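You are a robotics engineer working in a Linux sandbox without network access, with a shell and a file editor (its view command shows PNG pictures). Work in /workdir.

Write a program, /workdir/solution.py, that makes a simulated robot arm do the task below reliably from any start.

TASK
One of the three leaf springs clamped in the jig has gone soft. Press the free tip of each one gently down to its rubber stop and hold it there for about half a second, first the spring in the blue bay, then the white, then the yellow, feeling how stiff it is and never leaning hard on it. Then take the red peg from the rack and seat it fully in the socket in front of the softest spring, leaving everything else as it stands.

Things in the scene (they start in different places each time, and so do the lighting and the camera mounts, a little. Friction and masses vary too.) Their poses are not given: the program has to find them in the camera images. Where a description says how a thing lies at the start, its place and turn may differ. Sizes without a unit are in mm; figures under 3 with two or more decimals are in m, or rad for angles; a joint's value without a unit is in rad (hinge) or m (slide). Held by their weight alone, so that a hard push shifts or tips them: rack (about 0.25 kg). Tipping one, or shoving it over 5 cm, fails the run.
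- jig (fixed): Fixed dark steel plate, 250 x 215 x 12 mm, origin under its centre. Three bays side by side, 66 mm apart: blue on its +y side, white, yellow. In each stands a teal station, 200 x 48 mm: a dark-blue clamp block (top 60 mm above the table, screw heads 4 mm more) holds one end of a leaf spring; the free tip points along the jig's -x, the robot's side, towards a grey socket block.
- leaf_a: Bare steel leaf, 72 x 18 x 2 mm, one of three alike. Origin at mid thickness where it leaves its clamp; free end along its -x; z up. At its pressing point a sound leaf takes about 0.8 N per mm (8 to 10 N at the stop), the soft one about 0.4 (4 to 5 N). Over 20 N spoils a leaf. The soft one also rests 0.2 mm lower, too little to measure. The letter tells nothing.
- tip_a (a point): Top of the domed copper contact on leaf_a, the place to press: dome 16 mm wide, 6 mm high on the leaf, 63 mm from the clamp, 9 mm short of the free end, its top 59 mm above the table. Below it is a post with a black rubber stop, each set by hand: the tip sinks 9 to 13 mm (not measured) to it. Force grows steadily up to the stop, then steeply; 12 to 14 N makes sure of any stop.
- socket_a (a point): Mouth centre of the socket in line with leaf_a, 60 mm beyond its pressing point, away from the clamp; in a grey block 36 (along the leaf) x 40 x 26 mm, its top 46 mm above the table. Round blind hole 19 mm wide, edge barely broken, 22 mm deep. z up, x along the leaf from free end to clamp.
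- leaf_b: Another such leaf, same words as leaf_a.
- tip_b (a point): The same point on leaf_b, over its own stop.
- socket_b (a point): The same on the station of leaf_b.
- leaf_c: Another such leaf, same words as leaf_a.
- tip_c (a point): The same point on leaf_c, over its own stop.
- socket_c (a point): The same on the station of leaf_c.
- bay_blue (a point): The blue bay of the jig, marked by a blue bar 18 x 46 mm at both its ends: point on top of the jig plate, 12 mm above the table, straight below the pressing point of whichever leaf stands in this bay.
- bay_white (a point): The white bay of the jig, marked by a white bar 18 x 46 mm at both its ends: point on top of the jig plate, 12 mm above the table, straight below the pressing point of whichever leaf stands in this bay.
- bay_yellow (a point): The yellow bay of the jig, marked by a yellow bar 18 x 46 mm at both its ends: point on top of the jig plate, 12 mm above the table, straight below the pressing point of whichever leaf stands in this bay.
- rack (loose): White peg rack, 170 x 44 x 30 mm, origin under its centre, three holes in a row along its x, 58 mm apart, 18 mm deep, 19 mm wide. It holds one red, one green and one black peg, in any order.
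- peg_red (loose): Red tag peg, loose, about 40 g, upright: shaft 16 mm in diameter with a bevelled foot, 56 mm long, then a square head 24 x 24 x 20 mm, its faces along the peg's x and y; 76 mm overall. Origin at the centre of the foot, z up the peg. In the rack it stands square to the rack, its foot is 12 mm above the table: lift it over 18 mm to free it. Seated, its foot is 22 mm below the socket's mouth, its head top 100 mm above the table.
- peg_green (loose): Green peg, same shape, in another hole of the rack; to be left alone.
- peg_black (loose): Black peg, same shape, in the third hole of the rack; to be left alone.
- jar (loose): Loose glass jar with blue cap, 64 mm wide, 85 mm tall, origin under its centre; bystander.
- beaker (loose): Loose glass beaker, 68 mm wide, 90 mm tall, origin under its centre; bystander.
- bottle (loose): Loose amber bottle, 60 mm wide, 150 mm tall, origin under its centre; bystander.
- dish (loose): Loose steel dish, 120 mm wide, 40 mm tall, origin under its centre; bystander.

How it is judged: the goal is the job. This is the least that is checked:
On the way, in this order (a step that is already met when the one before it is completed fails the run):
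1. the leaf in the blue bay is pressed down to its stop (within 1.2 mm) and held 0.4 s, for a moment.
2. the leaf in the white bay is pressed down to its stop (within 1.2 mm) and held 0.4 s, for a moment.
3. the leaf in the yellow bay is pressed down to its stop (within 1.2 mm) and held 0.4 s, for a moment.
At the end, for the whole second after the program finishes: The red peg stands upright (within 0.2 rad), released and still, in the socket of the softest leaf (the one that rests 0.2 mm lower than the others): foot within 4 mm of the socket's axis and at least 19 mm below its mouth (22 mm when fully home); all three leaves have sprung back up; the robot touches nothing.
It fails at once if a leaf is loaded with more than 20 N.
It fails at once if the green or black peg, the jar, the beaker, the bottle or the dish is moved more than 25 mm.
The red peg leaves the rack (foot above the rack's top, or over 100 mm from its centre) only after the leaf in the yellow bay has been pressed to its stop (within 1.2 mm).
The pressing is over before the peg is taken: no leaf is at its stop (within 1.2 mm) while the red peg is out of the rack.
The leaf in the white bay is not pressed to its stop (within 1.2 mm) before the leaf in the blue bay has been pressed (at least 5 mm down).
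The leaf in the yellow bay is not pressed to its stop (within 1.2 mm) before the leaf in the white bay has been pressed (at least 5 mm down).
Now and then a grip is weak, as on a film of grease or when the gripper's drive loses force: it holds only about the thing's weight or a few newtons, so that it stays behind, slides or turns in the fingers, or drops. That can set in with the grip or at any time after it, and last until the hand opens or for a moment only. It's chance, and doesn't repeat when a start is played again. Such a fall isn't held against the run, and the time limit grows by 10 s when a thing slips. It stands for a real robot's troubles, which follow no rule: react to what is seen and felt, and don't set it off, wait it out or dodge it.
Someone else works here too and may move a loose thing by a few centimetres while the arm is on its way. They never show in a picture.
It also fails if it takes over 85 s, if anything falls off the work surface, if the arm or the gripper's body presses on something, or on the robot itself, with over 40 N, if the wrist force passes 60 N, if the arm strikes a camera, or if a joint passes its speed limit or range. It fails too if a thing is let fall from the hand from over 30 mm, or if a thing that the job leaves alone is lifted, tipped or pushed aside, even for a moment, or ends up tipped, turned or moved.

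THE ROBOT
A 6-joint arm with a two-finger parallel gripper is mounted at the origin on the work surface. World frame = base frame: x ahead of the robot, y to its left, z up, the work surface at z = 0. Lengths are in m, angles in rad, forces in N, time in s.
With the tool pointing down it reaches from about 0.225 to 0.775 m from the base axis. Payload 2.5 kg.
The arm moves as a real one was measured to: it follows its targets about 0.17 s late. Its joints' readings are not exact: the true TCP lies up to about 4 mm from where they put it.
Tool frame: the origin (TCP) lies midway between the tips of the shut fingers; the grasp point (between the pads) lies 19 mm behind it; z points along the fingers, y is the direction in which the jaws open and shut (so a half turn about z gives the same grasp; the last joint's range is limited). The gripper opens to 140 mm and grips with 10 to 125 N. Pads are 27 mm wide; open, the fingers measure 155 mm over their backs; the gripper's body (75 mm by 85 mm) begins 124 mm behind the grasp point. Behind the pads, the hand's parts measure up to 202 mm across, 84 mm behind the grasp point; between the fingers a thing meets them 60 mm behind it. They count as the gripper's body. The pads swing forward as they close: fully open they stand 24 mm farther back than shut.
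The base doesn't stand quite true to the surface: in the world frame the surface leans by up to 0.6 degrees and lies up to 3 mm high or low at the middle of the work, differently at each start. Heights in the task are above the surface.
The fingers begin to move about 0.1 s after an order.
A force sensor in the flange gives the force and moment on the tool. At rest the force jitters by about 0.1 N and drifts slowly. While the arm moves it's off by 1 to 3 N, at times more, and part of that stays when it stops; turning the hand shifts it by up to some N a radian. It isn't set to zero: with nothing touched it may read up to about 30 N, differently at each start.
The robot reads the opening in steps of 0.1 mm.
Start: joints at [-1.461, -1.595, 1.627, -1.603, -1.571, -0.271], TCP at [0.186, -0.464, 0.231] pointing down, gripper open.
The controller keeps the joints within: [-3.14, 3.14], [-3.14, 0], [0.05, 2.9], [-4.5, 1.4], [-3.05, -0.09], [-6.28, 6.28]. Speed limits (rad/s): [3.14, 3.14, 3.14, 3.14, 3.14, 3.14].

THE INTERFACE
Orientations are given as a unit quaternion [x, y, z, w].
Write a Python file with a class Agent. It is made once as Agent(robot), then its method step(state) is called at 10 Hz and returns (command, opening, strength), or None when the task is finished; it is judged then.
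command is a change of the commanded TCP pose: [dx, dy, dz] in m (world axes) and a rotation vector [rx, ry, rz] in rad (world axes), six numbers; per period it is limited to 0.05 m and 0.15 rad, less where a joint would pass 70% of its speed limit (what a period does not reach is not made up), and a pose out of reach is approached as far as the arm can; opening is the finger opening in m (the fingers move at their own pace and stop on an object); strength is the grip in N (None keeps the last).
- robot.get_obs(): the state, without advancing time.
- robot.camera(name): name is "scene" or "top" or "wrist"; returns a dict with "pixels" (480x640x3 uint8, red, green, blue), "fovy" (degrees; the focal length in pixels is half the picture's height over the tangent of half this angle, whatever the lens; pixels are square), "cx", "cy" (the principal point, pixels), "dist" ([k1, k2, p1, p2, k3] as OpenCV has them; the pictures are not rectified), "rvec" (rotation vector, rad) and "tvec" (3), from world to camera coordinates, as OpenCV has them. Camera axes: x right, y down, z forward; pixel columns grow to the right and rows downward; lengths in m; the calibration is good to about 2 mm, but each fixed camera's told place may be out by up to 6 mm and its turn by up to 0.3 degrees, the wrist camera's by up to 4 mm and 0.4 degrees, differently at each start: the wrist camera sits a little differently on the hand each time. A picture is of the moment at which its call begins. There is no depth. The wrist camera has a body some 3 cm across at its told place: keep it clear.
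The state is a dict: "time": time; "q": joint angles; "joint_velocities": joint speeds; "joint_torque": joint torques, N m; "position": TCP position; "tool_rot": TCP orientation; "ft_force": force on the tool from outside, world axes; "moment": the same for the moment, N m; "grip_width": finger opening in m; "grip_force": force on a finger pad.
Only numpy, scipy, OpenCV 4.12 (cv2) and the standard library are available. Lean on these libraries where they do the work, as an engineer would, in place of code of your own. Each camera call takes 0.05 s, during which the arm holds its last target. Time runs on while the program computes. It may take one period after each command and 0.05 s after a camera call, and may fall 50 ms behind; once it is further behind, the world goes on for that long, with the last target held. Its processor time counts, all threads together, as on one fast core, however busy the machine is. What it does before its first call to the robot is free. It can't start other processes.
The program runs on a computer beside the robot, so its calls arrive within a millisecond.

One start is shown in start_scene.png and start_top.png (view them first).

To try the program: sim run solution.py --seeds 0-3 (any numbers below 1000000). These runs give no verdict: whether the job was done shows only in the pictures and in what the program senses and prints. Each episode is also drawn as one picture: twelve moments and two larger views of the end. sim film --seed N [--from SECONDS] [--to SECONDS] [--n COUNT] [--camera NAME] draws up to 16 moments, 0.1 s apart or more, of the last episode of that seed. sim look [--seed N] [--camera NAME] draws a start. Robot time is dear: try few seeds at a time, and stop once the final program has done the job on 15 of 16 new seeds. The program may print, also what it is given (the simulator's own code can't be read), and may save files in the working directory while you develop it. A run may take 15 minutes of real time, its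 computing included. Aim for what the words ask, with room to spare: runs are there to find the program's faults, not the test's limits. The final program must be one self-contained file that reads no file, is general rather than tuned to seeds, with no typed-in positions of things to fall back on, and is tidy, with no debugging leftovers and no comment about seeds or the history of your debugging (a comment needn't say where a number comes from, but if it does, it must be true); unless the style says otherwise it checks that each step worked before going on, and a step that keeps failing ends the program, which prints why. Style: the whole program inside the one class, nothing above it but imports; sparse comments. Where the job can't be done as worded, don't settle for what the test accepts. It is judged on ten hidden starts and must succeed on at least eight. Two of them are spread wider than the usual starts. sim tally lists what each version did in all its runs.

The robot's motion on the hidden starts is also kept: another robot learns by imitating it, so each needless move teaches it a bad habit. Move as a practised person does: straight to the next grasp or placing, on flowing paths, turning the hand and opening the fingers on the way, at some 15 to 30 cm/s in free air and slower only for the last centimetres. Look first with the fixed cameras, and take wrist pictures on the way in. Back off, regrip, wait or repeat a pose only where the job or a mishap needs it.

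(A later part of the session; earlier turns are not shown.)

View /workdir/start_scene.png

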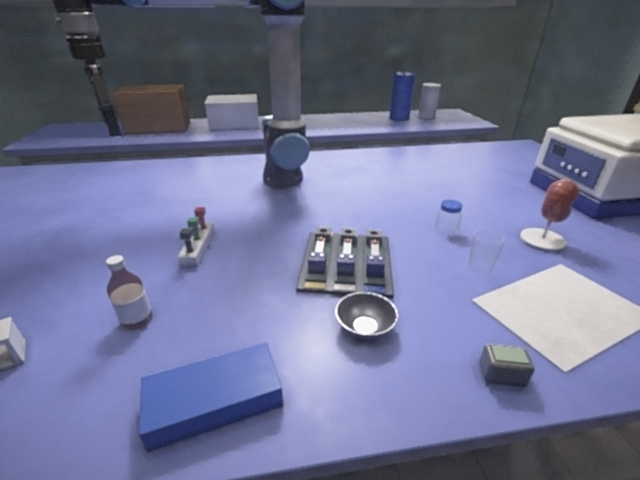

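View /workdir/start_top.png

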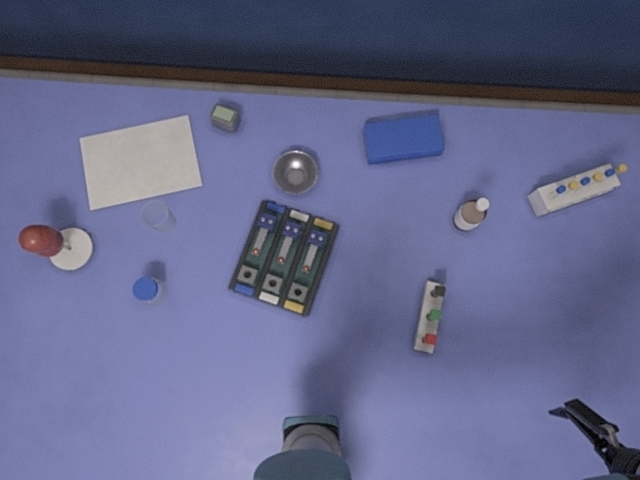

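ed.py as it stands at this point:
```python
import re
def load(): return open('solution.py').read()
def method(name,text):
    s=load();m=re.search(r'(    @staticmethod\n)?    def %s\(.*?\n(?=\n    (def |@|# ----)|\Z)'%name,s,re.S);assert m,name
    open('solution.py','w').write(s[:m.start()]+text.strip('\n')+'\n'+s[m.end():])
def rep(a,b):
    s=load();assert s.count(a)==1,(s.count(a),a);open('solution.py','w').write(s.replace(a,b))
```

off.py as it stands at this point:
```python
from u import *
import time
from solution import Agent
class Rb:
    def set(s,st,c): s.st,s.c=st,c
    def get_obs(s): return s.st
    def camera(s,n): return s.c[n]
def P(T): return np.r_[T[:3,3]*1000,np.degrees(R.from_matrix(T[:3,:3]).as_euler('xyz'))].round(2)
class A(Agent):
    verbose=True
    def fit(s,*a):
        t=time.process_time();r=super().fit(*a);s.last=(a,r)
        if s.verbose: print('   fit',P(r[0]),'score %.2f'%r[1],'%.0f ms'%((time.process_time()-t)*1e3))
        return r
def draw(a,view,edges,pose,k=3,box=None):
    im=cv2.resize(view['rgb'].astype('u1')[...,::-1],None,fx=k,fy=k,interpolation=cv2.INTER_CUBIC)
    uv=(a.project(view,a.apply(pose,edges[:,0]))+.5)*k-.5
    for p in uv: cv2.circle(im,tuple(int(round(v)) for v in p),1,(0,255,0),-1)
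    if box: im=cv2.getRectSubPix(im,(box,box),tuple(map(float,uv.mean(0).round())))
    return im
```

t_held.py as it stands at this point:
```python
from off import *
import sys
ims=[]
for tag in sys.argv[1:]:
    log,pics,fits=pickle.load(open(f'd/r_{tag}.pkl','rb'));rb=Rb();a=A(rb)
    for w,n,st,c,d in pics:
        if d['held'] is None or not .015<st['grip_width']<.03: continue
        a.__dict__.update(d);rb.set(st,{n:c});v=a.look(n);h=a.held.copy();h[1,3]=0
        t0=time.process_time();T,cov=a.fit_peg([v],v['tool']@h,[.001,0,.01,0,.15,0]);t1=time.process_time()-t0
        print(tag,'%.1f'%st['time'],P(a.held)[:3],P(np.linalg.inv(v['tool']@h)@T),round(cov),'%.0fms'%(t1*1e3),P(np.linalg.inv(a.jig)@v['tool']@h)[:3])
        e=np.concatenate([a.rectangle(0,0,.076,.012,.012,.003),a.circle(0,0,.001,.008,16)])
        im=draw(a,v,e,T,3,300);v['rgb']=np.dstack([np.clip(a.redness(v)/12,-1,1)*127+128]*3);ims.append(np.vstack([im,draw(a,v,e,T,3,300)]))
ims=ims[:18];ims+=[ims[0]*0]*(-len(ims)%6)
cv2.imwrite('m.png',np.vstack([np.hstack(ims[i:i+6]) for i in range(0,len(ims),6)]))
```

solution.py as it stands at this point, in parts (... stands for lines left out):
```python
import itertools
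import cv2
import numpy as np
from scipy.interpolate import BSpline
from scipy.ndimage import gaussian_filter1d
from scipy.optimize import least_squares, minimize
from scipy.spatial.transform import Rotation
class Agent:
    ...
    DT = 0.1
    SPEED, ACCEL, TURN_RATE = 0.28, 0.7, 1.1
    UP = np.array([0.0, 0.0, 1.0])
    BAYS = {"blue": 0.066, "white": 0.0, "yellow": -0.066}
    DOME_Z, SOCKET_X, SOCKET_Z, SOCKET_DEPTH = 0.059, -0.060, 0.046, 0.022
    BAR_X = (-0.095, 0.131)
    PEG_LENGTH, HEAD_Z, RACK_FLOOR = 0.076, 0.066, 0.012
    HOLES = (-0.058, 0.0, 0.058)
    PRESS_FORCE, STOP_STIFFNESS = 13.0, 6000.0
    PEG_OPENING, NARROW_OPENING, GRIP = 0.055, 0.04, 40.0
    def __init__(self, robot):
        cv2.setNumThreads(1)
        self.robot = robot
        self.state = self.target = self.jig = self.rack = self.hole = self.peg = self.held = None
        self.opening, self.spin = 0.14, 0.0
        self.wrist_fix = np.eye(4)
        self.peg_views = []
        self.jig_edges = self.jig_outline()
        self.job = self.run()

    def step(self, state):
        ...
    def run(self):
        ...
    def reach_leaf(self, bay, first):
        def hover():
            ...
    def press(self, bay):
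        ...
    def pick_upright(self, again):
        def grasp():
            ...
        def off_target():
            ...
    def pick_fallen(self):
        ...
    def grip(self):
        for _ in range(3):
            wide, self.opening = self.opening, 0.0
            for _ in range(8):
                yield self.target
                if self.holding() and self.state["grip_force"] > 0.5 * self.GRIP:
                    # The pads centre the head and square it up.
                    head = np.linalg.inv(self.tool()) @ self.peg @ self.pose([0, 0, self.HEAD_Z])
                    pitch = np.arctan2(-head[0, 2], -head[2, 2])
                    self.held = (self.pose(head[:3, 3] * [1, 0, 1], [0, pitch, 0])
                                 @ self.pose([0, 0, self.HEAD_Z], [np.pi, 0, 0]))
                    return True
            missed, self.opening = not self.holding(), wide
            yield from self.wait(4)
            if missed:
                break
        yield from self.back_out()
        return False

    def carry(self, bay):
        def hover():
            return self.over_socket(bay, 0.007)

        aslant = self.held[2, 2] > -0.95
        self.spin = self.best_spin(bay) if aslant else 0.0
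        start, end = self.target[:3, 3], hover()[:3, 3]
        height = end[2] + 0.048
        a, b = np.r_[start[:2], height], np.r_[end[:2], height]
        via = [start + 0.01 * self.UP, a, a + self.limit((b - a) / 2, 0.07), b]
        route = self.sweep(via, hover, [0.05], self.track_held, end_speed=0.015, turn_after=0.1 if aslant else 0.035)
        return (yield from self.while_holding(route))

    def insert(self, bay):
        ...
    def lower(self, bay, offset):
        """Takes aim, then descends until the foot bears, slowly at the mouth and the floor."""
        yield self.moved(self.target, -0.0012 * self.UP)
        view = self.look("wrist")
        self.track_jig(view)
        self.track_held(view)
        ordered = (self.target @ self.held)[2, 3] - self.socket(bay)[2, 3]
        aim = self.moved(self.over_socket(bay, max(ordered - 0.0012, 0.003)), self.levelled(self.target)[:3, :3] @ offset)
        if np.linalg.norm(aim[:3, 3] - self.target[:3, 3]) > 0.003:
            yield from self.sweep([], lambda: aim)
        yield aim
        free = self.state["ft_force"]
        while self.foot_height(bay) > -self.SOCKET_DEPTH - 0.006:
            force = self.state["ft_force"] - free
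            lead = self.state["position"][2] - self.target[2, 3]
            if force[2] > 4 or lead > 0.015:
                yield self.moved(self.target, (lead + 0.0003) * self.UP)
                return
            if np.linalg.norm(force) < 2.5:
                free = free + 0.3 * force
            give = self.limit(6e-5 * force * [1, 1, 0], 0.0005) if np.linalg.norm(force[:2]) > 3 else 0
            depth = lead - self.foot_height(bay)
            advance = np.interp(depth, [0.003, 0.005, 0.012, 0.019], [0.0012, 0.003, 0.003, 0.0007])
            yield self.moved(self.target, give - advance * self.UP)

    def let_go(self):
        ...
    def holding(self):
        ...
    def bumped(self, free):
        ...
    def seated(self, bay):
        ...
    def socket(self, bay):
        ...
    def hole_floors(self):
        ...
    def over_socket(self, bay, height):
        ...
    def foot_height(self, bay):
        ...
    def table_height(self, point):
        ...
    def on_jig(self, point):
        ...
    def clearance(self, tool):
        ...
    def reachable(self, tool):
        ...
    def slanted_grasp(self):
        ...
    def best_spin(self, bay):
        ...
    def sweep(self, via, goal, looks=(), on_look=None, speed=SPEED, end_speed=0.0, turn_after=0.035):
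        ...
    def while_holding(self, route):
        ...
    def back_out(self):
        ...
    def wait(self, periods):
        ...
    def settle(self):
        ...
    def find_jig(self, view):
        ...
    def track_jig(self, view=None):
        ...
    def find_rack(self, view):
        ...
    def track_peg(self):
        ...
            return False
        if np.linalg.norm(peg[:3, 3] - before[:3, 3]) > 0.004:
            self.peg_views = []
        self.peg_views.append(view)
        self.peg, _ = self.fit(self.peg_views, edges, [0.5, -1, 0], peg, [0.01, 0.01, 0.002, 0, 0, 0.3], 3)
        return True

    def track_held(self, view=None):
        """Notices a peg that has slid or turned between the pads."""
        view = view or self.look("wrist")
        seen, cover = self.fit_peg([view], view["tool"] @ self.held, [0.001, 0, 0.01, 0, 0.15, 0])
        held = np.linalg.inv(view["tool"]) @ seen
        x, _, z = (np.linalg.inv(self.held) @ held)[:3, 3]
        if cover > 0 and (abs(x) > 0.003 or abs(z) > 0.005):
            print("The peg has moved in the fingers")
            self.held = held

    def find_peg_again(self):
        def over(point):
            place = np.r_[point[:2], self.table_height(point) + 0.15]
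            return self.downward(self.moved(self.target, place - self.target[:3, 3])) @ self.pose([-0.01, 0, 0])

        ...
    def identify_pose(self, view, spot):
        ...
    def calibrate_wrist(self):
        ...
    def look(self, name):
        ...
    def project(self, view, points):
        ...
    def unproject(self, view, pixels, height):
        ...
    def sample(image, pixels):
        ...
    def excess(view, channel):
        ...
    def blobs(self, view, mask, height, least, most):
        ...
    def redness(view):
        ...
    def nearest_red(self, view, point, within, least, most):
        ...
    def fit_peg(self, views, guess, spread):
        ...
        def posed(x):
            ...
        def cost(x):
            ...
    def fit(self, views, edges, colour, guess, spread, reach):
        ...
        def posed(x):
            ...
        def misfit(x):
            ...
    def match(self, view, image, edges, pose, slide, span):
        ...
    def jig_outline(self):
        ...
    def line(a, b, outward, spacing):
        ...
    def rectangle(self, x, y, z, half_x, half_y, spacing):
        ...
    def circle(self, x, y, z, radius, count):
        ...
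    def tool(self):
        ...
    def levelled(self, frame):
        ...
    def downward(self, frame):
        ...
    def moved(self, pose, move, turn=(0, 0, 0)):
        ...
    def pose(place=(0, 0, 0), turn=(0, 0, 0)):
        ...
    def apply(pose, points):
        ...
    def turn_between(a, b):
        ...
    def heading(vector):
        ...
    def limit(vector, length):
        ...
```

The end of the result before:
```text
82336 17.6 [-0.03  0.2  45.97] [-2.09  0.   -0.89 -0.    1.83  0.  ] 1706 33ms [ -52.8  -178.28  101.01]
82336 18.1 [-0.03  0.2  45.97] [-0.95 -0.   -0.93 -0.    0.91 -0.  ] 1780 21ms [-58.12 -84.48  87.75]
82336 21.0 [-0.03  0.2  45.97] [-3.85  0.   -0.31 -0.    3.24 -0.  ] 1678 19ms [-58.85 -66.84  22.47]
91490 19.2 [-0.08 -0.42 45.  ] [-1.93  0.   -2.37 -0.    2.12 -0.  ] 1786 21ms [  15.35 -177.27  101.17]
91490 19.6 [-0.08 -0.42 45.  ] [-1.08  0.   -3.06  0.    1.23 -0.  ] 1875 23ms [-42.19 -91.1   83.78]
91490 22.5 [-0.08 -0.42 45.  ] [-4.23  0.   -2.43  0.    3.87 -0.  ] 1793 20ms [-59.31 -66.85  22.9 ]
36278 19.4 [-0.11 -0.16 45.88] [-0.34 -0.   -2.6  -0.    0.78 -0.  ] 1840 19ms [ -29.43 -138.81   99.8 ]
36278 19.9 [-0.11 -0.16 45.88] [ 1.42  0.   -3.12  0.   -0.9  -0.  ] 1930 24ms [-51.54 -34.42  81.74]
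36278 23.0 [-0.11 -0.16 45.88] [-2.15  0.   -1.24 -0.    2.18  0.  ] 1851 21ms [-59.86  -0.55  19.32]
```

```bash
cd /workdir; cat > e1.py <<'E'
from ed import *
method('track_held','''
    def track_held(self, view=None):
        """Follows a peg that has slid or turned between the pads; small readings are noise."""
        view = view or self.look("wrist")
        seen, cover = self.fit_peg([view], view["tool"] @ self.held, [0.001, 0, 0.01, 0, 0.15, 0])
        held = np.linalg.inv(view["tool"]) @ seen
        x, _, z = (np.linalg.inv(self.as_gripped) @ held)[:3, 3]
        if cover > 0:
            self.held = held if abs(x) > 0.0035 or abs(z) > 0.006 else self.as_gripped
''')
rep('''                    self.held = (self.pose(head[:3, 3] * [1, 0, 1], [0, pitch, 0])
                                 @ self.pose([0, 0, self.HEAD_Z], [np.pi, 0, 0]))
''','''                    head = self.pose(head[:3, 3] * [1, 0, 1], [0, pitch, 0])
                    self.held = self.as_gripped = head @ self.pose([0, 0, self.HEAD_Z], [np.pi, 0, 0])
''')
rep("self.peg = self.held = None","self.peg = None\n        self.held = self.as_gripped = None")
E
python3 e1.py; cat solution.py devtail.py > dev.py; sim run dev.py --seeds 4-8
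cat > sm.py <<'E'
from off import *
import sys
v='-v' in sys.argv
for tag in [t for t in sys.argv[1:] if t!='-v']:
    log,pics,fits=pickle.load(open(f'd/r_{tag}.pkl','rb'));print('==',tag)
    if v:
        for t,n,r in fits:
            if n!='find_jig': print(' %.2f'%t,n,P(r[0]),'%.2f'%r[1])
    last=None;s=''
    for n,st,T,o in log:
        n=n.replace('/sweep','').replace('/while_holding','')
        if n!=last: s+='%s %.1f; '%(n,st['time'])
        last=n
    print(s)
    print(' jigscore',[round(float(r[1]),2) for t,n,r in fits if n=='track_jig'],'top %.2f'%max(r[1] for t,n,r in fits if n=='find_jig'),'peg',[round(float(r[1]),2) for t,n,r in fits if n=='track_peg'][::2],'padpeak %.1f'%max(2*st['grip_force'] for n,st,T,o in log if n=='press'))
    L=[p for p in pics if p[0]=='lower']
    if L:
        d=pics[-1][4];rb=Rb();a=A(rb);a.__dict__.update(d);I=[st for n,st,T,o in log if n.endswith('lower')]
        a.state=I[-1];F=np.array([st['ft_force'] for st in I]);F-=F[2]
        j=[p for p in pics if p[0]=='track_peg'][0][4]
        print(' end foot',P(np.linalg.inv(a.jig)@a.tool()@a.held)[:3],'F',F[-1].round(1),'side max %.1f'%np.linalg.norm(F[:-1,:2],axis=1).max(),'z prior/est',(j['peg'][2,3]*1e3).round(1),(L[-1][4]['peg'][2,3]*1e3).round(1),'held',P(a.held),'final',P(np.linalg.inv(a.jig)@fits[-1][2][0])[:3])
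E
python3 sm.py $(ls -tr d/r_* | tail -5 | tr -dc '0-9\n')
```

```text
seed 4: ran (23.25 s)
  peaks (forces smoothed over 0.04 s; joint_speed as a share of its limit): {'wrist_N': 14.24, 'joint_speed': 0.37}
  printed:
    blue leaf: 0.75 N/mm
    white leaf: 0.82 N/mm
    yellow leaf: 0.38 N/mm
    The red peg is seated in the yellow bay
    tag 95173
seed 5: ran (32.68 s, 0.28 s of it while the program computed)
  peaks (forces smoothed over 0.04 s; joint_speed as a share of its limit): {'wrist_N': 14.87, 'joint_speed': 0.24}
  printed:
    blue leaf: 0.38 N/mm
    white leaf: 0.76 N/mm
    yellow leaf: 0.82 N/mm
    Looking again: the peg was not gripped
    The peg met the socket's rim
    The peg met the socket's rim
    The peg met the socket's rim
    The red peg is seated in the blue bay
    tag 21065
seed 6: ran (22.85 s)
  peaks (forces smoothed over 0.04 s; joint_speed as a share of its limit): {'wrist_N': 14.31, 'joint_speed': 0.23}
  printed:
    blue leaf: 0.82 N/mm
    white leaf: 0.76 N/mm
    yellow leaf: 0.38 N/mm
    The red peg is seated in the yellow bay
    tag 59335
seed 7: ran (22.75 s)
  peaks (forces smoothed over 0.04 s; joint_speed as a share of its limit): {'wrist_N': 15.7, 'joint_speed': 0.26}
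  printed:
    blue leaf: 0.82 N/mm
    white leaf: 0.38 N/mm
    yellow leaf: 0.76 N/mm
    The red peg is seated in the white bay
    tag 58250
seed 8: ran (22.95 s)
  peaks (forces smoothed over 0.04 s; joint_speed as a share of its limit): {'wrist_N': 14.5, 'joint_speed': 0.25}
  printed:
    blue leaf: 0.82 N/mm
    white leaf: 0.76 N/mm
    yellow leaf: 0.38 N/mm
    The red peg is seated in the yellow bay
    tag 92395
seed 4 drawn, picture: /workdir/pics/film_11_4.png
seed 5 drawn, picture: /workdir/pics/film_11_5.png
seed 6 drawn, picture: /workdir/pics/film_11_6.png
seed 7 drawn, picture: /workdir/pics/film_11_7.png
seed 8 drawn, picture: /workdir/pics/film_11_8.png
5 run
== 58250
reach_leaf 0.0; press 3.3; reach_leaf 5.5; press 6.3; reach_leaf 9.0; press 9.8; pick_upright 13.3; pick_upright/grip 15.3; carry 15.7; insert 17.8; let_go 20.6; let_go/back_out 20.8;  21.4; 
 jigscore [0.85, 0.98, 0.77] top 0.94 peg [0.84, 0.88, 0.78, 0.81, 0.81] padpeak 12.9
Traceback (most recent call last):
  File "/workdir/sm.py", line 19, in <module>
    a.state=I[-1];F=np.array([st['ft_force'] for st in I]);F-=F[2]
            ~^^^^
IndexError: list index out of range
```

```bash
cd /workdir; sed -i "s/n.endswith('lower')/n.startswith('insert')/" sm.py; python3 sm.py 95173 59335 58250 92395; python3 sm.py -v 21065
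cat > wr.py <<'E'
from off import *
import sys
log,pics,fits=pickle.load(open(f'd/r_{sys.argv[1]}.pkl','rb'));t0=float(sys.argv[2]);rb=Rb();a=A(rb);ims=[]
for i,(w,n,st,c,d) in enumerate(pics):
    if st['time']<t0: continue
    a.__dict__.update(pics[min(i+1,len(pics)-1)][4]);rb.set(st,{n:c});v=a.look(n)
    e=np.concatenate([a.rectangle(0,0,.076,.012,.012,.006),a.circle(0,0,.001,.008,8)])
    T=v['tool']@a.held if w in('lower','track_held') else a.peg
    im=draw(a,v,e,T,1.5)[130:610,200:680].copy() if n=='wrist' else draw(a,v,e,T,1)[:,80:560].copy()
    cv2.putText(im,'%s %.2f'%(w,st['time']),(5,20),0,.6,(0,255,255),2);ims.append(im)
ims=ims[:16];ims+=[ims[0]*0]*(-len(ims)%4)
cv2.imwrite('m.png',np.vstack([np.hstack(ims[i:i+4]) for i in range(0,len(ims),4)]))
if len(sys.argv)>3:
  for n,st,T,o in log:
    if t0<st['time']<float(sys.argv[3]): print('%.2f'%st['time'],n,(st['position']*1e3).round(1),(T[2,3]*1e3).round(1),st['ft_force'].round(1),round(st['grip_width'],4),round(st['grip_force'],1))
E
python3 wr.py 21065 13 16.5
```

View /workdir/m.png

```text
== 95173
reach_leaf 0.0; press 3.3; reach_leaf 6.8; press 7.6; reach_leaf 9.9; press 10.7; pick_upright 13.4; pick_upright/grip 15.7; carry 16.0; insert 18.1; let_go 21.1; let_go/back_out 21.3;  21.9; 
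 jigscore [0.92, 0.98, 0.73] top 0.94 peg [0.88, 0.97, 0.88, 1.0, 0.72] padpeak 12.9
 end foot [-59.78 -65.97  18.6 ] F [-0.   1.2  2.3] side max 1.8 z prior/est 15.1 11.3 held [ -0.08   0.    45.29 180.    -0.01   0.  ] final [-56.81 -66.29  26.68]
== 59335
reach_leaf 0.0; press 3.5; reach_leaf 5.9; press 6.7; reach_leaf 10.2; press 11.0; pick_upright 13.7; pick_upright/grip 15.8; carry 16.2; insert 17.9; let_go 20.7; let_go/back_out 20.9;  21.5; 
 jigscore [0.84, 0.96, 0.74] top 0.93 peg [0.84, 0.66, 0.66, 1.0, 0.88] padpeak 12.8
 end foot [-59.54 -66.19  20.8 ] F [-2.6 -0.9 10.5] side max 0.9 z prior/est 13.5 11.9 held [ -0.28   0.    46.04 180.    -0.02   0.  ] final [-57.29 -67.05  23.47]
== 58250
reach_leaf 0.0; press 3.3; reach_leaf 5.5; press 6.3; reach_leaf 9.0; press 9.8; pick_upright 13.3; pick_upright/grip 15.3; carry 15.7; insert 17.8; let_go 20.6; let_go/back_out 20.8;  21.4; 
 jigscore [0.85, 0.98, 0.77] top 0.94 peg [0.84, 0.88, 0.78, 0.81, 0.81] padpeak 12.9
 end foot [-59.64  -0.24  20.65] F [-2.9  0.4 11.1] side max 1.6 z prior/est 11.0 8.2 held [ -0.03   0.    45.61 180.    -0.02   0.  ] final [-55.77  -1.15  30.68]
== 92395
reach_leaf 0.0; press 3.3; reach_leaf 5.5; press 6.3; reach_leaf 9.7; press 10.5; pick_upright 13.1; pick_upright/grip 16.1; carry 16.4; insert 18.4; let_go 20.8; let_go/back_out 21.0;  21.6; 
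 jigscore [0.75, 0.93, 0.79] top 0.95 peg [0.41, 0.22, 0.56, 0.78, 0.89, 0.81] padpeak 12.9
 end foot [-59.84 -66.04  24.49] F [-2.6  0.9 11.4] side max 1.3 z prior/est 10.3 12.5 held [ -0.27   0.    45.4  180.    -0.03   0.  ] final [-58.51 -66.3   26.75]
== 21065
 0.05 calibrate_wrist [ 196.64 -533.37  452.94  179.98    0.01  -68.28] 1.00
 2.80 track_jig [582.83 171.93   0.09   0.95  -0.16  -7.51] 0.84
 3.35 track_jig [581.91 171.11   0.35   0.49  -0.16  -7.45] 0.88
 15.00 track_peg [ 517.92 -287.24    8.36    0.      0.      6.88] 0.66
 15.00 track_peg [ 521.05 -281.17   17.79    0.      0.      7.84] 0.66
 15.35 track_peg [ 520.83 -284.44   17.79    0.      0.      8.43] 0.69
 15.35 track_peg [ 519.91 -283.12   14.88    0.      0.      7.54] 0.58
 18.33 track_peg [ 518.86 -289.35    8.34    0.      0.      7.8 ] 0.94
 18.33 track_peg [ 518.76 -289.35    7.51    0.      0.      7.73] 0.94
 18.78 track_peg [ 518.53 -289.02    7.51    0.      0.      7.39] 1.00
 18.78 track_peg [ 518.56 -289.17    7.09    0.      0.      7.59] 0.95
 19.33 track_peg [ 518.31 -289.38    7.09    0.      0.      7.63] 1.00
 19.33 track_peg [ 518.64 -289.29    7.83    0.      0.      7.64] 0.97
 22.63 track_jig [581.38 170.72  -0.06   0.42   0.17  -7.5 ] 0.71
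 24.38 track_jig [581.34 170.67  -0.2    0.39   0.21  -7.53] 0.72
 26.23 track_jig [581.42 170.59  -0.14   0.36   0.21  -7.53] 0.72
 27.98 track_jig [581.32 170.67  -0.23   0.38   0.26  -7.55] 0.72
 31.33 track_peg [532.16 241.49  24.22   0.     0.    -2.47] 0.91
 31.33 track_peg [532.23 241.37  24.35   0.     0.    -1.4 ] 0.88
reach_leaf 0.0; press 3.6; reach_leaf 6.3; press 7.1; reach_leaf 10.6; press 11.4; pick_upright 13.7; pick_upright/back_out 15.7; find_peg_again/settle/wait 16.4; find_peg_again 16.9; find_peg_again/settle/wait 17.6; pick_upright 18.0; pick_upright/grip 19.3; carry 19.7; insert 22.5; insert/wait 24.1; insert 24.3; insert/wait 25.9; insert 26.1; insert/wait 27.7; insert 27.9; let_go 30.5; let_go/back_out 30.7;  31.3; 
 jigscore [0.84, 0.88, 0.71, 0.72, 0.72, 0.72] top 0.91 peg [0.66, 0.69, 0.94, 1.0, 1.0, 0.91] padpeak 12.8
 end foot [-58.37  68.37  23.81] F [-1.2 -0.8  6.6] side max 3.1 z prior/est 8.4 7.8 held [  0.02   0.    44.41 180.    -0.01   0.  ] final [-58.07  63.8   23.9 ]
13.10 press [572.9 105.3  49.6] 48.5 [-4.7 -7.6  9.2] 0.0 5.1
13.20 press [572.9 105.3  49.4] 48.5 [-4.9 -7.9 10.2] 0.0 5.8
13.30 press [572.9 105.3  49.3] 48.5 [-5.4 -8.2 11.2] 0.0 6.1
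13.40 press [573.  105.3  49.3] 48.5 [-5.5 -8.  11.3] 0.0 6.3
13.50 press [573.  105.3  49.3] 48.5 [-5.7 -8.3 11.7] 0.0 6.4
13.60 press [573.  105.3  49.3] 48.5 [-5.9 -8.1 11.7] 0.0 6.4
13.70 pick_upright [573.  105.3  49.3] 51.8 [-5.6 -7.9 11.3] 0.0 6.4
13.80 pick_upright [572.9 105.3  49.5] 61.6 [-4.9 -7.9  9.4] 0.0 5.4
13.90 pick_upright [572.8 105.2  51.6] 77.3 [-2.1 -7.2  4.7] 0.0 3.4
14.00 pick_upright [572.7 104.4  58.3] 96.0 [ 0.9 -6.9 -0.2] 0.0 0.5
14.10 pick_upright [572.  100.4  70.1] 111.8 [-1.1 -5.9 -2.4] 0.0 0.0
14.20 pick_upright [570.9  90.8  86.1] 122.4 [ 0.6 -6.6 -1.9] 0.0 0.0
14.30 pick_upright [568.6  74.  102.1] 129.4 [ 0.8 -7.1 -1.9] 0.0 0.0
14.40 pick_upright [565.5  52.1 115. ] 133.9 [ 0.9 -8.4  0.1] 0.0 0.0
14.50 pick_upright [561.8  27.6 124.2] 136.6 [-0.1 -8.3 -0.6] 0.0 0.0
14.60 pick_upright [557.8   1.8 130.4] 138.0 [ 0.3 -8.6 -1.3] 0.0223 0.0
14.70 pick_upright [553.8 -24.6 134.4] 138.4 [ 0.2 -8.  -1. ] 0.0473 0.0
14.80 pick_upright [549.7 -51.2 136.7] 138.2 [-0.2 -8.8 -1.4] 0.055 0.0
14.90 pick_upright [545.6 -78.  137.8] 137.6 [-0.1 -9.5 -2.7] 0.055 0.0
15.00 pick_upright [ 541.5 -104.8  138.1] 142.2 [ 1.3 -7.7 -1.3] 0.055 0.0
15.15 pick_upright [ 536.4 -138.8  138. ] 144.0 [ 0.3 -7.3 -1.6] 0.055 0.0
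15.25 pick_upright [ 535.6 -159.1  140.3] 141.1 [-1.2 -7.8 -0.6] 0.055 0.0
15.35 pick_upright [ 534.8 -182.5  142.4] 133.5 [ 0.5 -8.2 -2.2] 0.055 0.0
15.50 pick_upright [ 531.2 -215.2  141.1] 126.9 [-0.4 -8.8 -1.1] 0.055 0.0
15.60 pick_upright [ 527.8 -236.7  136.6] 118.0 [-0.2 -7.9 -2.1] 0.055 0.0
15.70 pick_upright/back_out [ 524.4 -257.4  130.4] 133.4 [ -0.2 -10.3  -2.6] 0.055 0.0
15.85 pick_upright/back_out/sweep [ 521.1 -274.   122. ] 136.7 [ -0.4 -11.3  -3.1] 0.055 0.0
15.95 pick_upright/back_out/sweep [ 522.7 -266.4  127.5] 146.7 [-0.7 -8.4 -1.8] 0.055 0.0
16.05 pick_upright/back_out/sweep [ 523.9 -260.4  134.1] 163.4 [-0.2 -8.8 -2.5] 0.055 0.0
16.15 pick_upright/back_out/sweep [ 524.2 -258.3  142.4] 180.0 [ -0.  -10.2  -2.1] 0.055 0.0
16.25 pick_upright/back_out/sweep [ 524.4 -257.7  155.4] 190.0 [ -0.2 -10.1  -2.5] 0.055 0.0
16.35 pick_upright/back_out/sweep [ 524.6 -257.7  170.5] 193.4 [-0.1 -9.5 -0.6] 0.055 0.0
16.45 find_peg_again/settle/wait [ 524.7 -257.7  182.6] 193.4 [ 0.9 -9.1 -0.6] 0.055 0.0
```

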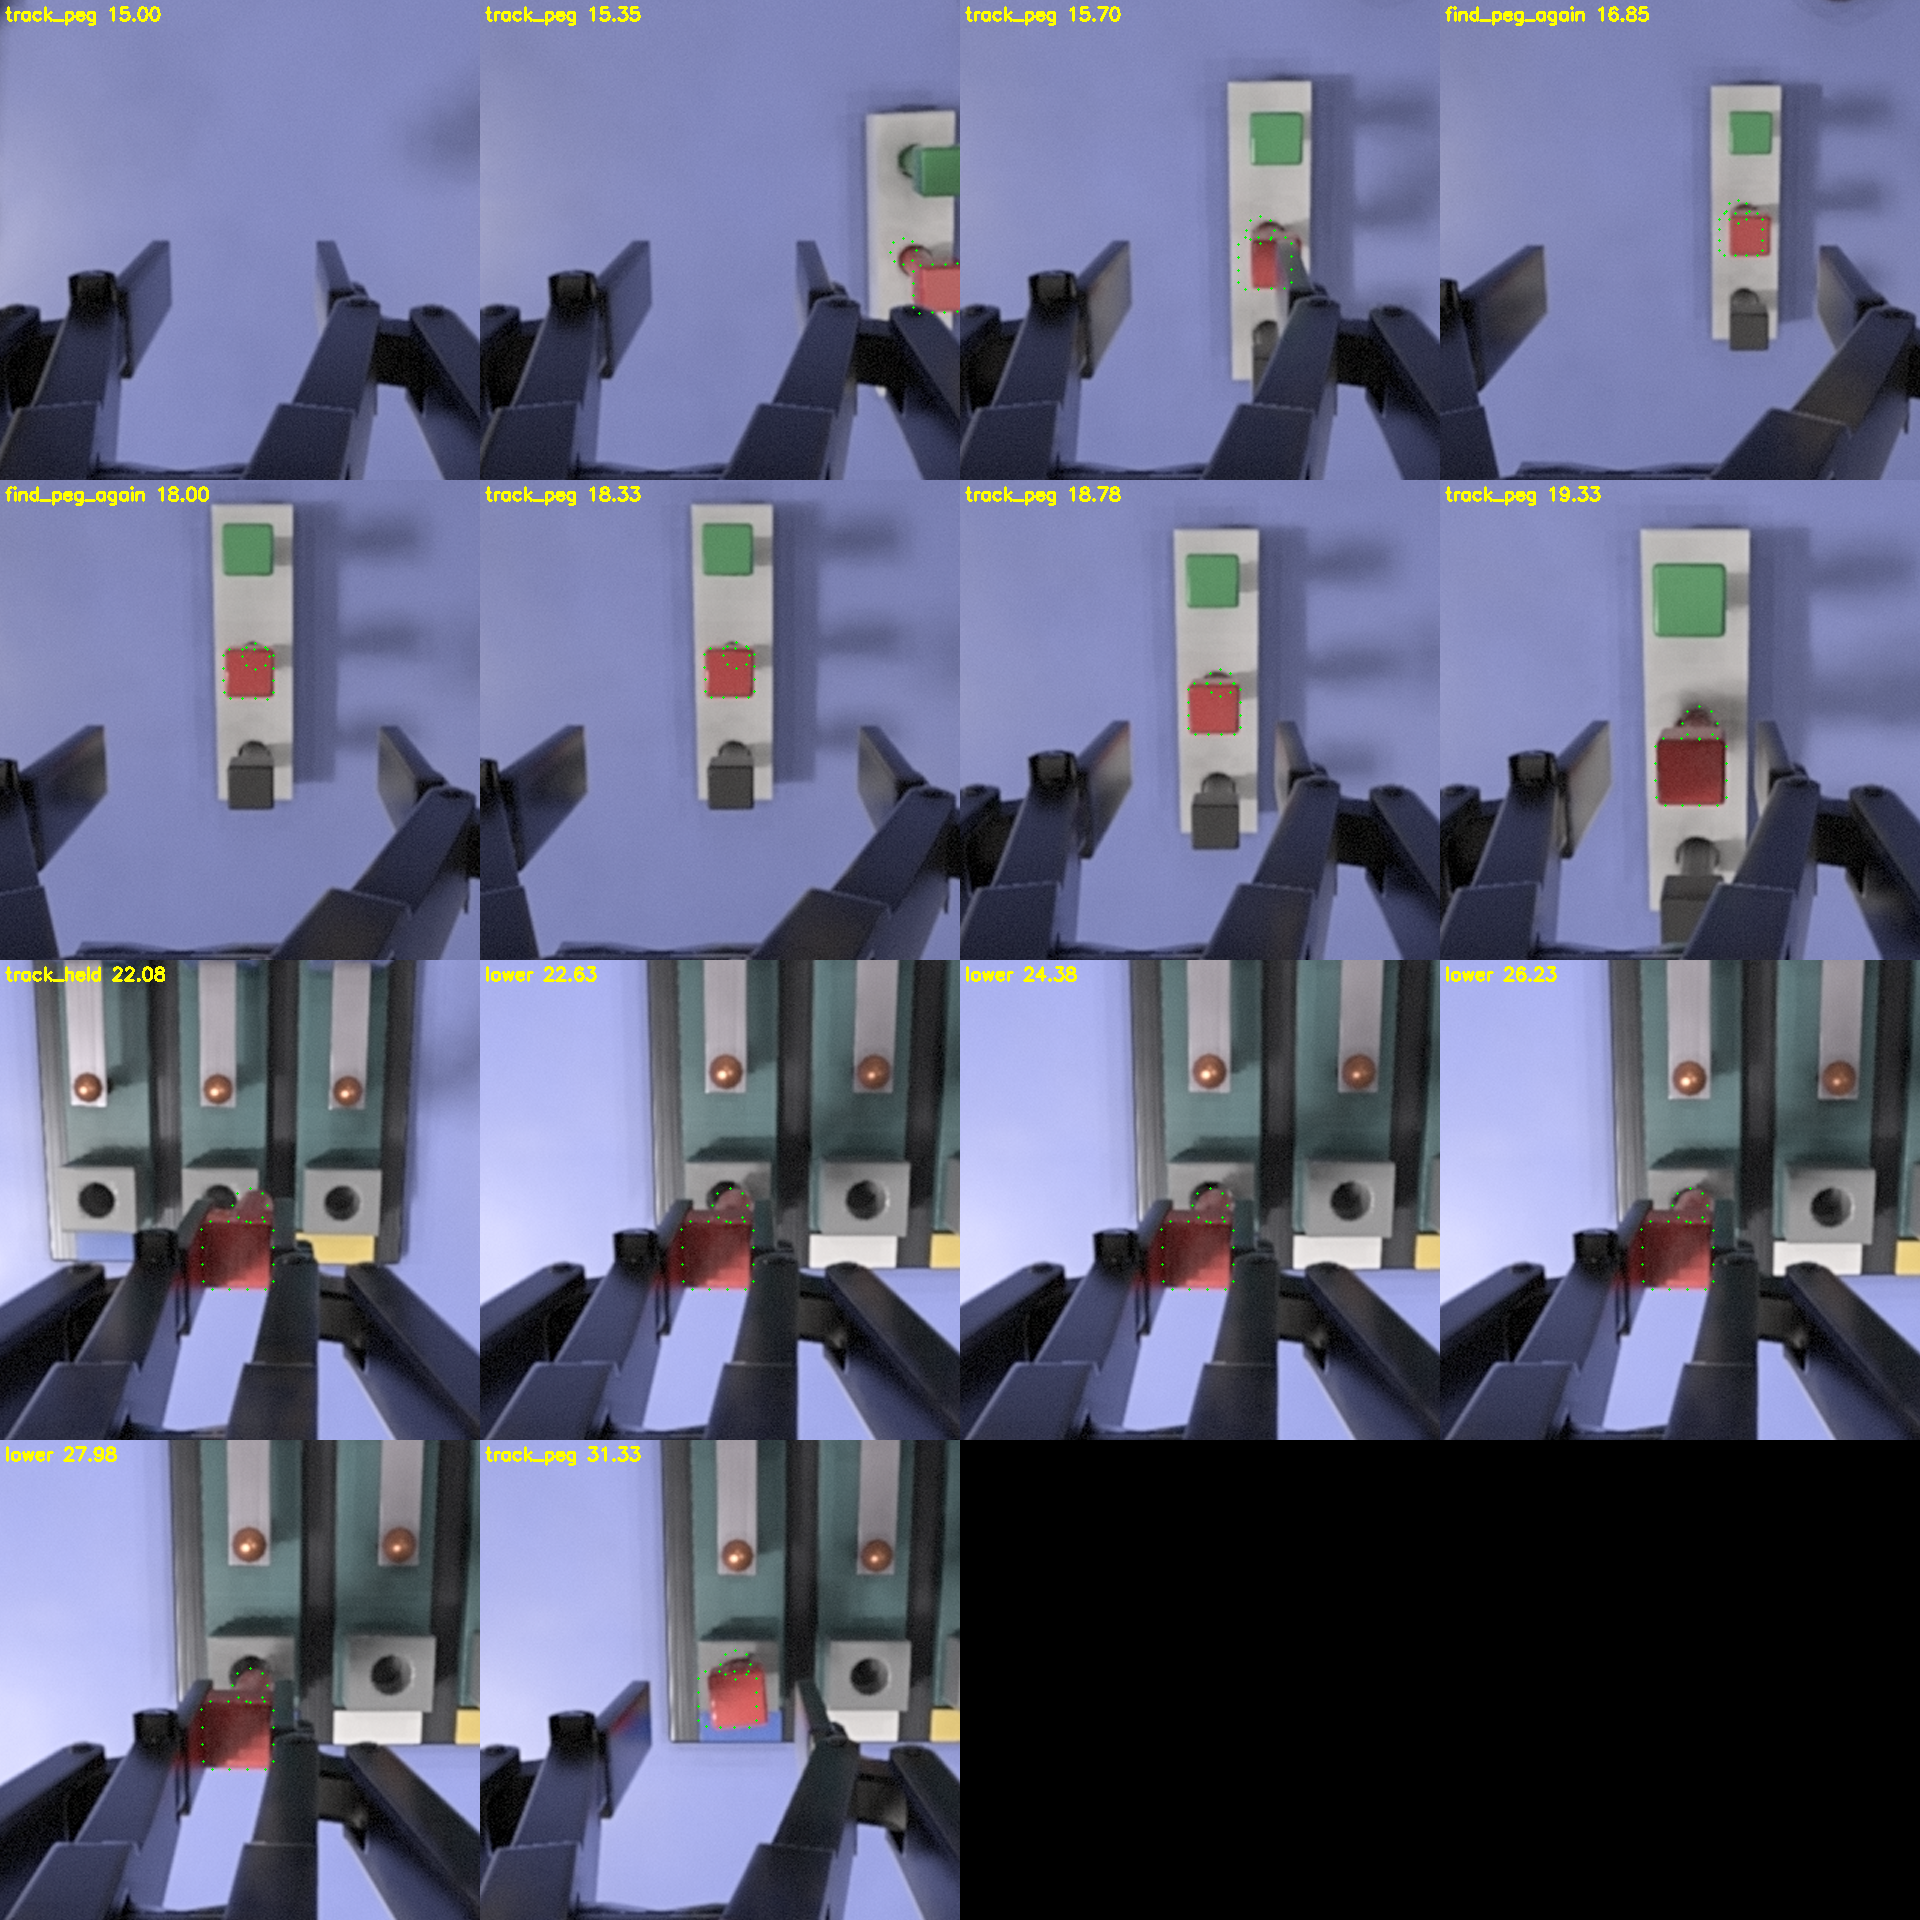

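```bash
cd /workdir; python3 sm.py -v 92395 | grep track_peg; python3 wr.py 92395 13; cp m.png m2.png; cat > z.py <<'E'
from off import *
import sys
ims=[]
for tag in sys.argv[1:]:
    log,pics,fits=pickle.load(open(f'd/r_{tag}.pkl','rb'));rb=Rb();a=A(rb)
    for i,(w,n,st,c,d) in enumerate(pics):
        if w!='lower': continue
        a.__dict__.update(pics[i+1][4]);rb.set(st,{n:c});v=a.look(n)
        e=np.concatenate([a.apply(v['tool']@a.held,np.concatenate([a.rectangle(0,0,.076,.012,.012,.003),a.circle(0,0,.002,.008,16)])),a.apply(v['tool'],a.rectangle(0,0,-.001,.013,.0185,.003))])
        im=draw(a,v,e,np.eye(4),6)
        for p in (a.project(v,a.apply(a.jig,a.jig_edges[:,0]))+.5)*6-.5: cv2.circle(im,tuple(int(x) for x in p),2,(0,255,255),-1)
        ims.append(im[195*6:295*6,245*6:345*6]);print(tag,P(np.linalg.inv(a.jig)@v['tool']@a.held),P(a.wrist_fix))
ims=ims[:9];ims+=[ims[0]*0]*(-len(ims)%3)
cv2.imwrite('m.png',np.vstack([np.hstack(ims[i:i+3]) for i in range(0,len(ims),3)]))
E
python3 wr.py 21065 22.4 30.6 | grep -v sweep | cut -c1-100 | awk 'NR<16 || NR>40'; python3 z.py 21065 95173 59335 58250 92395
```

View /workdir/m.png

```text
 14.30 track_peg [ 375.13 -264.16   10.29    0.      0.    -18.69] 0.41
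 14.30 track_peg [ 375.77 -263.34   10.29    0.      0.     -9.62] 0.41
 14.30 track_peg [ 372.08 -265.83   10.29    0.      0.    -42.42] 0.22
 14.65 track_peg [ 370.53 -271.11   10.29    0.      0.    -17.69] 0.66
 14.65 track_peg [ 376.06 -267.56   25.95    0.      0.    -17.02] 0.56
 15.00 track_peg [ 374.71 -272.55   25.95    0.      0.    -19.44] 0.66
 15.00 track_peg [ 373.43 -272.2    19.89    0.      0.    -19.19] 0.78
 15.75 track_peg [ 374.05 -272.97   19.89    0.      0.    -18.93] 0.72
 15.75 track_peg [ 371.84 -271.57   12.48    0.      0.    -19.08] 0.89
 21.60 track_peg [439.28  49.53  23.78   0.     0.     8.81] 0.91
 21.60 track_peg [440.22  49.53  26.09   0.     0.     9.06] 0.81
22.43 carry/while_holding [530.7 227.5 117.6] 98.1 [ 0.  -7.5 -0.6] 0.0228 40.1
22.53 insert/while_holding [530.7 237.5 108.5] 96.9 [-0.6 -8.5 -2.3] 0.0228 40.1
22.63 insert/while_holding [530.6 241.8 101.9] 95.7 [ 0.1 -8.4 -1.7] 0.0228 40.1
22.78 insert/while_holding [530.6 243.5  97.7] 94.5 [-0.1 -8.1 -1.2] 0.0228 40.1
22.88 insert/while_holding [530.6 243.6  96.4] 93.3 [-0.1 -8.3 -1.9] 0.0228 40.1
22.98 insert/while_holding [530.5 243.6  95.1] 92.1 [-0.2 -8.4 -1.6] 0.0228 40.1
23.08 insert/while_holding [530.5 243.6  93.9] 90.9 [ 0.4 -8.6 -1.9] 0.0228 40.1
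23.18 insert/while_holding [530.5 243.6  92.7] 89.7 [-0.2 -8.7 -1.6] 0.0228 40.1
23.28 insert/while_holding [530.5 243.6  91.5] 88.5 [-0.5 -8.4 -0.9] 0.0228 40.1
23.38 insert/while_holding [530.5 243.6  90.3] 87.3 [-0.4 -8.7 -0.8] 0.0228 40.1
23.48 insert/while_holding [530.5 243.6  89.1] 85.6 [-0.3 -8.4 -1. ] 0.0228 40.1
23.58 insert/while_holding [530.5 243.6  87.9] 82.6 [-0.7 -8.9 -1.4] 0.0228 40.1
23.68 insert/while_holding [530.8 243.6  86.7] 87.0 [-2.9 -9.3 11.6] 0.0228 42.0
24.08 insert/wait [530.5 243.6  93.4] 99.9 [-0.7 -9.4 -2.3] 0.0228 40.1
24.18 insert/wait [530.6 243.6  97.3] 99.9 [-0.  -9.1 -1.1] 0.0228 40.1
27.18 insert/while_holding [527.7 243.9  90.7] 87.7 [ 0.2 -8.4 -1.5] 0.0228 40.2
27.28 insert/while_holding [527.9 244.   89.9] 90.2 [-1.5 -8.8  7.2] 0.0228 41.3
27.68 insert/wait [527.7 243.9  94.6] 99.1 [ 0.  -9.1 -1.4] 0.0228 40.1
27.78 insert/wait [527.7 243.9  97.3] 99.1 [-0.2 -8.5 -2.7] 0.0228 40.1
27.88 insert/while_holding [527.7 243.9  98.5] 97.9 [-0.5 -8.7 -2.9] 0.0228 40.1
27.98 insert/while_holding [527.7 243.9  98.8] 97.3 [ 0.  -8.7 -2.2] 0.0228 40.1
28.13 insert/while_holding [527.9 244.   98.1] 96.7 [-0.6 -8.9 -2.2] 0.0228 40.1
28.23 insert/while_holding [529.2 244.6  97.6] 96.7 [-0.  -9.1 -2.4] 0.0228 40.1
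28.33 insert/while_holding [531.  245.4  97. ] 95.5 [ 0.2 -8.7 -2.1] 0.0228 40.1
28.43 insert/while_holding [532.  245.8  96.7] 94.3 [ 0.2 -8.4 -1.1] 0.0228 40.1
28.53 insert/while_holding [532.3 245.9  95.9] 93.1 [-0.7 -8.9 -1.2] 0.0228 40.1
28.63 insert/while_holding [532.4 246.   94.9] 91.9 [-0.6 -7.9 -1.3] 0.0228 40.1
28.73 insert/while_holding [532.4 246.   93.7] 90.7 [-0.8 -8.6 -1.1] 0.0228 40.1
28.83 insert/while_holding [532.4 246.   92.5] 89.5 [-0.4 -8.7 -2. ] 0.0228 40.1
28.93 insert/while_holding [532.4 246.   91.3] 88.3 [-0.8 -8.6 -1.2] 0.0228 40.1
29.03 insert/while_holding [532.4 246.   90.1] 87.1 [-0.4 -8.5 -1.3] 0.0228 40.1
29.13 insert/while_holding [532.4 246.   88.9] 85.3 [-0.1 -8.6 -1.7] 0.0228 40.1
29.23 insert/while_holding [532.4 246.   87.7] 82.3 [-0.  -8.1 -1.2] 0.0228 40.1
29.33 insert/while_holding [532.4 246.   86. ] 79.3 [-0.4 -8.2 -1. ] 0.0228 40.1
29.43 insert/while_holding [532.4 246.   83.6] 76.3 [-0.7 -8.5 -1.6] 0.0228 40.1
29.53 insert/while_holding [532.4 246.   80.8] 74.1 [ 0.2 -8.8 -1.9] 0.0228 40.1
29.63 insert/while_holding [532.4 246.   77.9] 72.7 [-0.5 -8.8 -1.6] 0.0228 40.1
29.73 insert/while_holding [532.4 246.   75.5] 71.7 [-1.1 -9.4 -0.8] 0.0228 40.1
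29.83 insert/while_holding [532.4 246.   73.6] 71.0 [-1.2 -9.2 -1.1] 0.0228 40.1
29.93 insert/while_holding [532.4 246.   72.3] 70.3 [-0.6 -9.6 -1. ] 0.0228 40.1
30.03 insert/while_holding [532.4 246.   71.4] 69.6 [-0.5 -9.2 -0.8] 0.0228 40.1
30.13 insert/while_holding [532.4 246.   70.6] 68.9 [-0.4 -8.8 -1.1] 0.0228 40.2
30.23 insert/while_holding [532.4 246.   69.9] 68.2 [-0.6 -8.9 -0.9] 0.0228 40.2
30.33 insert/while_holding [532.4 246.   69.2] 67.5 [-0.1 -8.2 -1. ] 0.0228 40.2
30.43 insert/while_holding [532.5 246.   68.7] 69.0 [-1.3 -9.   5.4] 0.0228 40.8
30.53 let_go [532.7 245.9  68.6] 69.0 [-2.6 -9.6  8.7] 0.0228 41.2
21065 [-59.81  64.24  56.96  -0.43  -0.14   0.08] [ 0.15 -3.14  1.05 -0.01  0.    0.1 ]
21065 [-60.04  66.02  54.59  -0.39  -0.22   0.04] [ 0.15 -3.14  1.05 -0.01  0.    0.1 ]
21065 [-57.12  66.05  53.29  -0.36  -0.22   0.  ] [ 0.15 -3.14  1.05 -0.01  0.    0.1 ]
21065 [-62.98  65.95  53.91  -0.38  -0.26   0.02] [ 0.15 -3.14  1.05 -0.01  0.    0.1 ]
95173 [-59.83 -67.35  56.9    0.06  -0.32   0.09] [-1.15 -1.45  2.79 -0.02  0.03 -0.31]
59335 [-61.22 -67.    56.7   -0.4   -0.56   0.  ] [ 0.13  1.01 -2.58 -0.04 -0.   -0.17]
58250 [-59.59  -1.21  57.3   -0.56   0.     0.04] [-1.76  0.52 -1.01 -0.04 -0.01 -0.24]
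92395 [-57.65 -67.    58.19  -0.    -2.79   0.08] [-1.97  1.2  -0.72 -0.03 -0.01  0.12]
```

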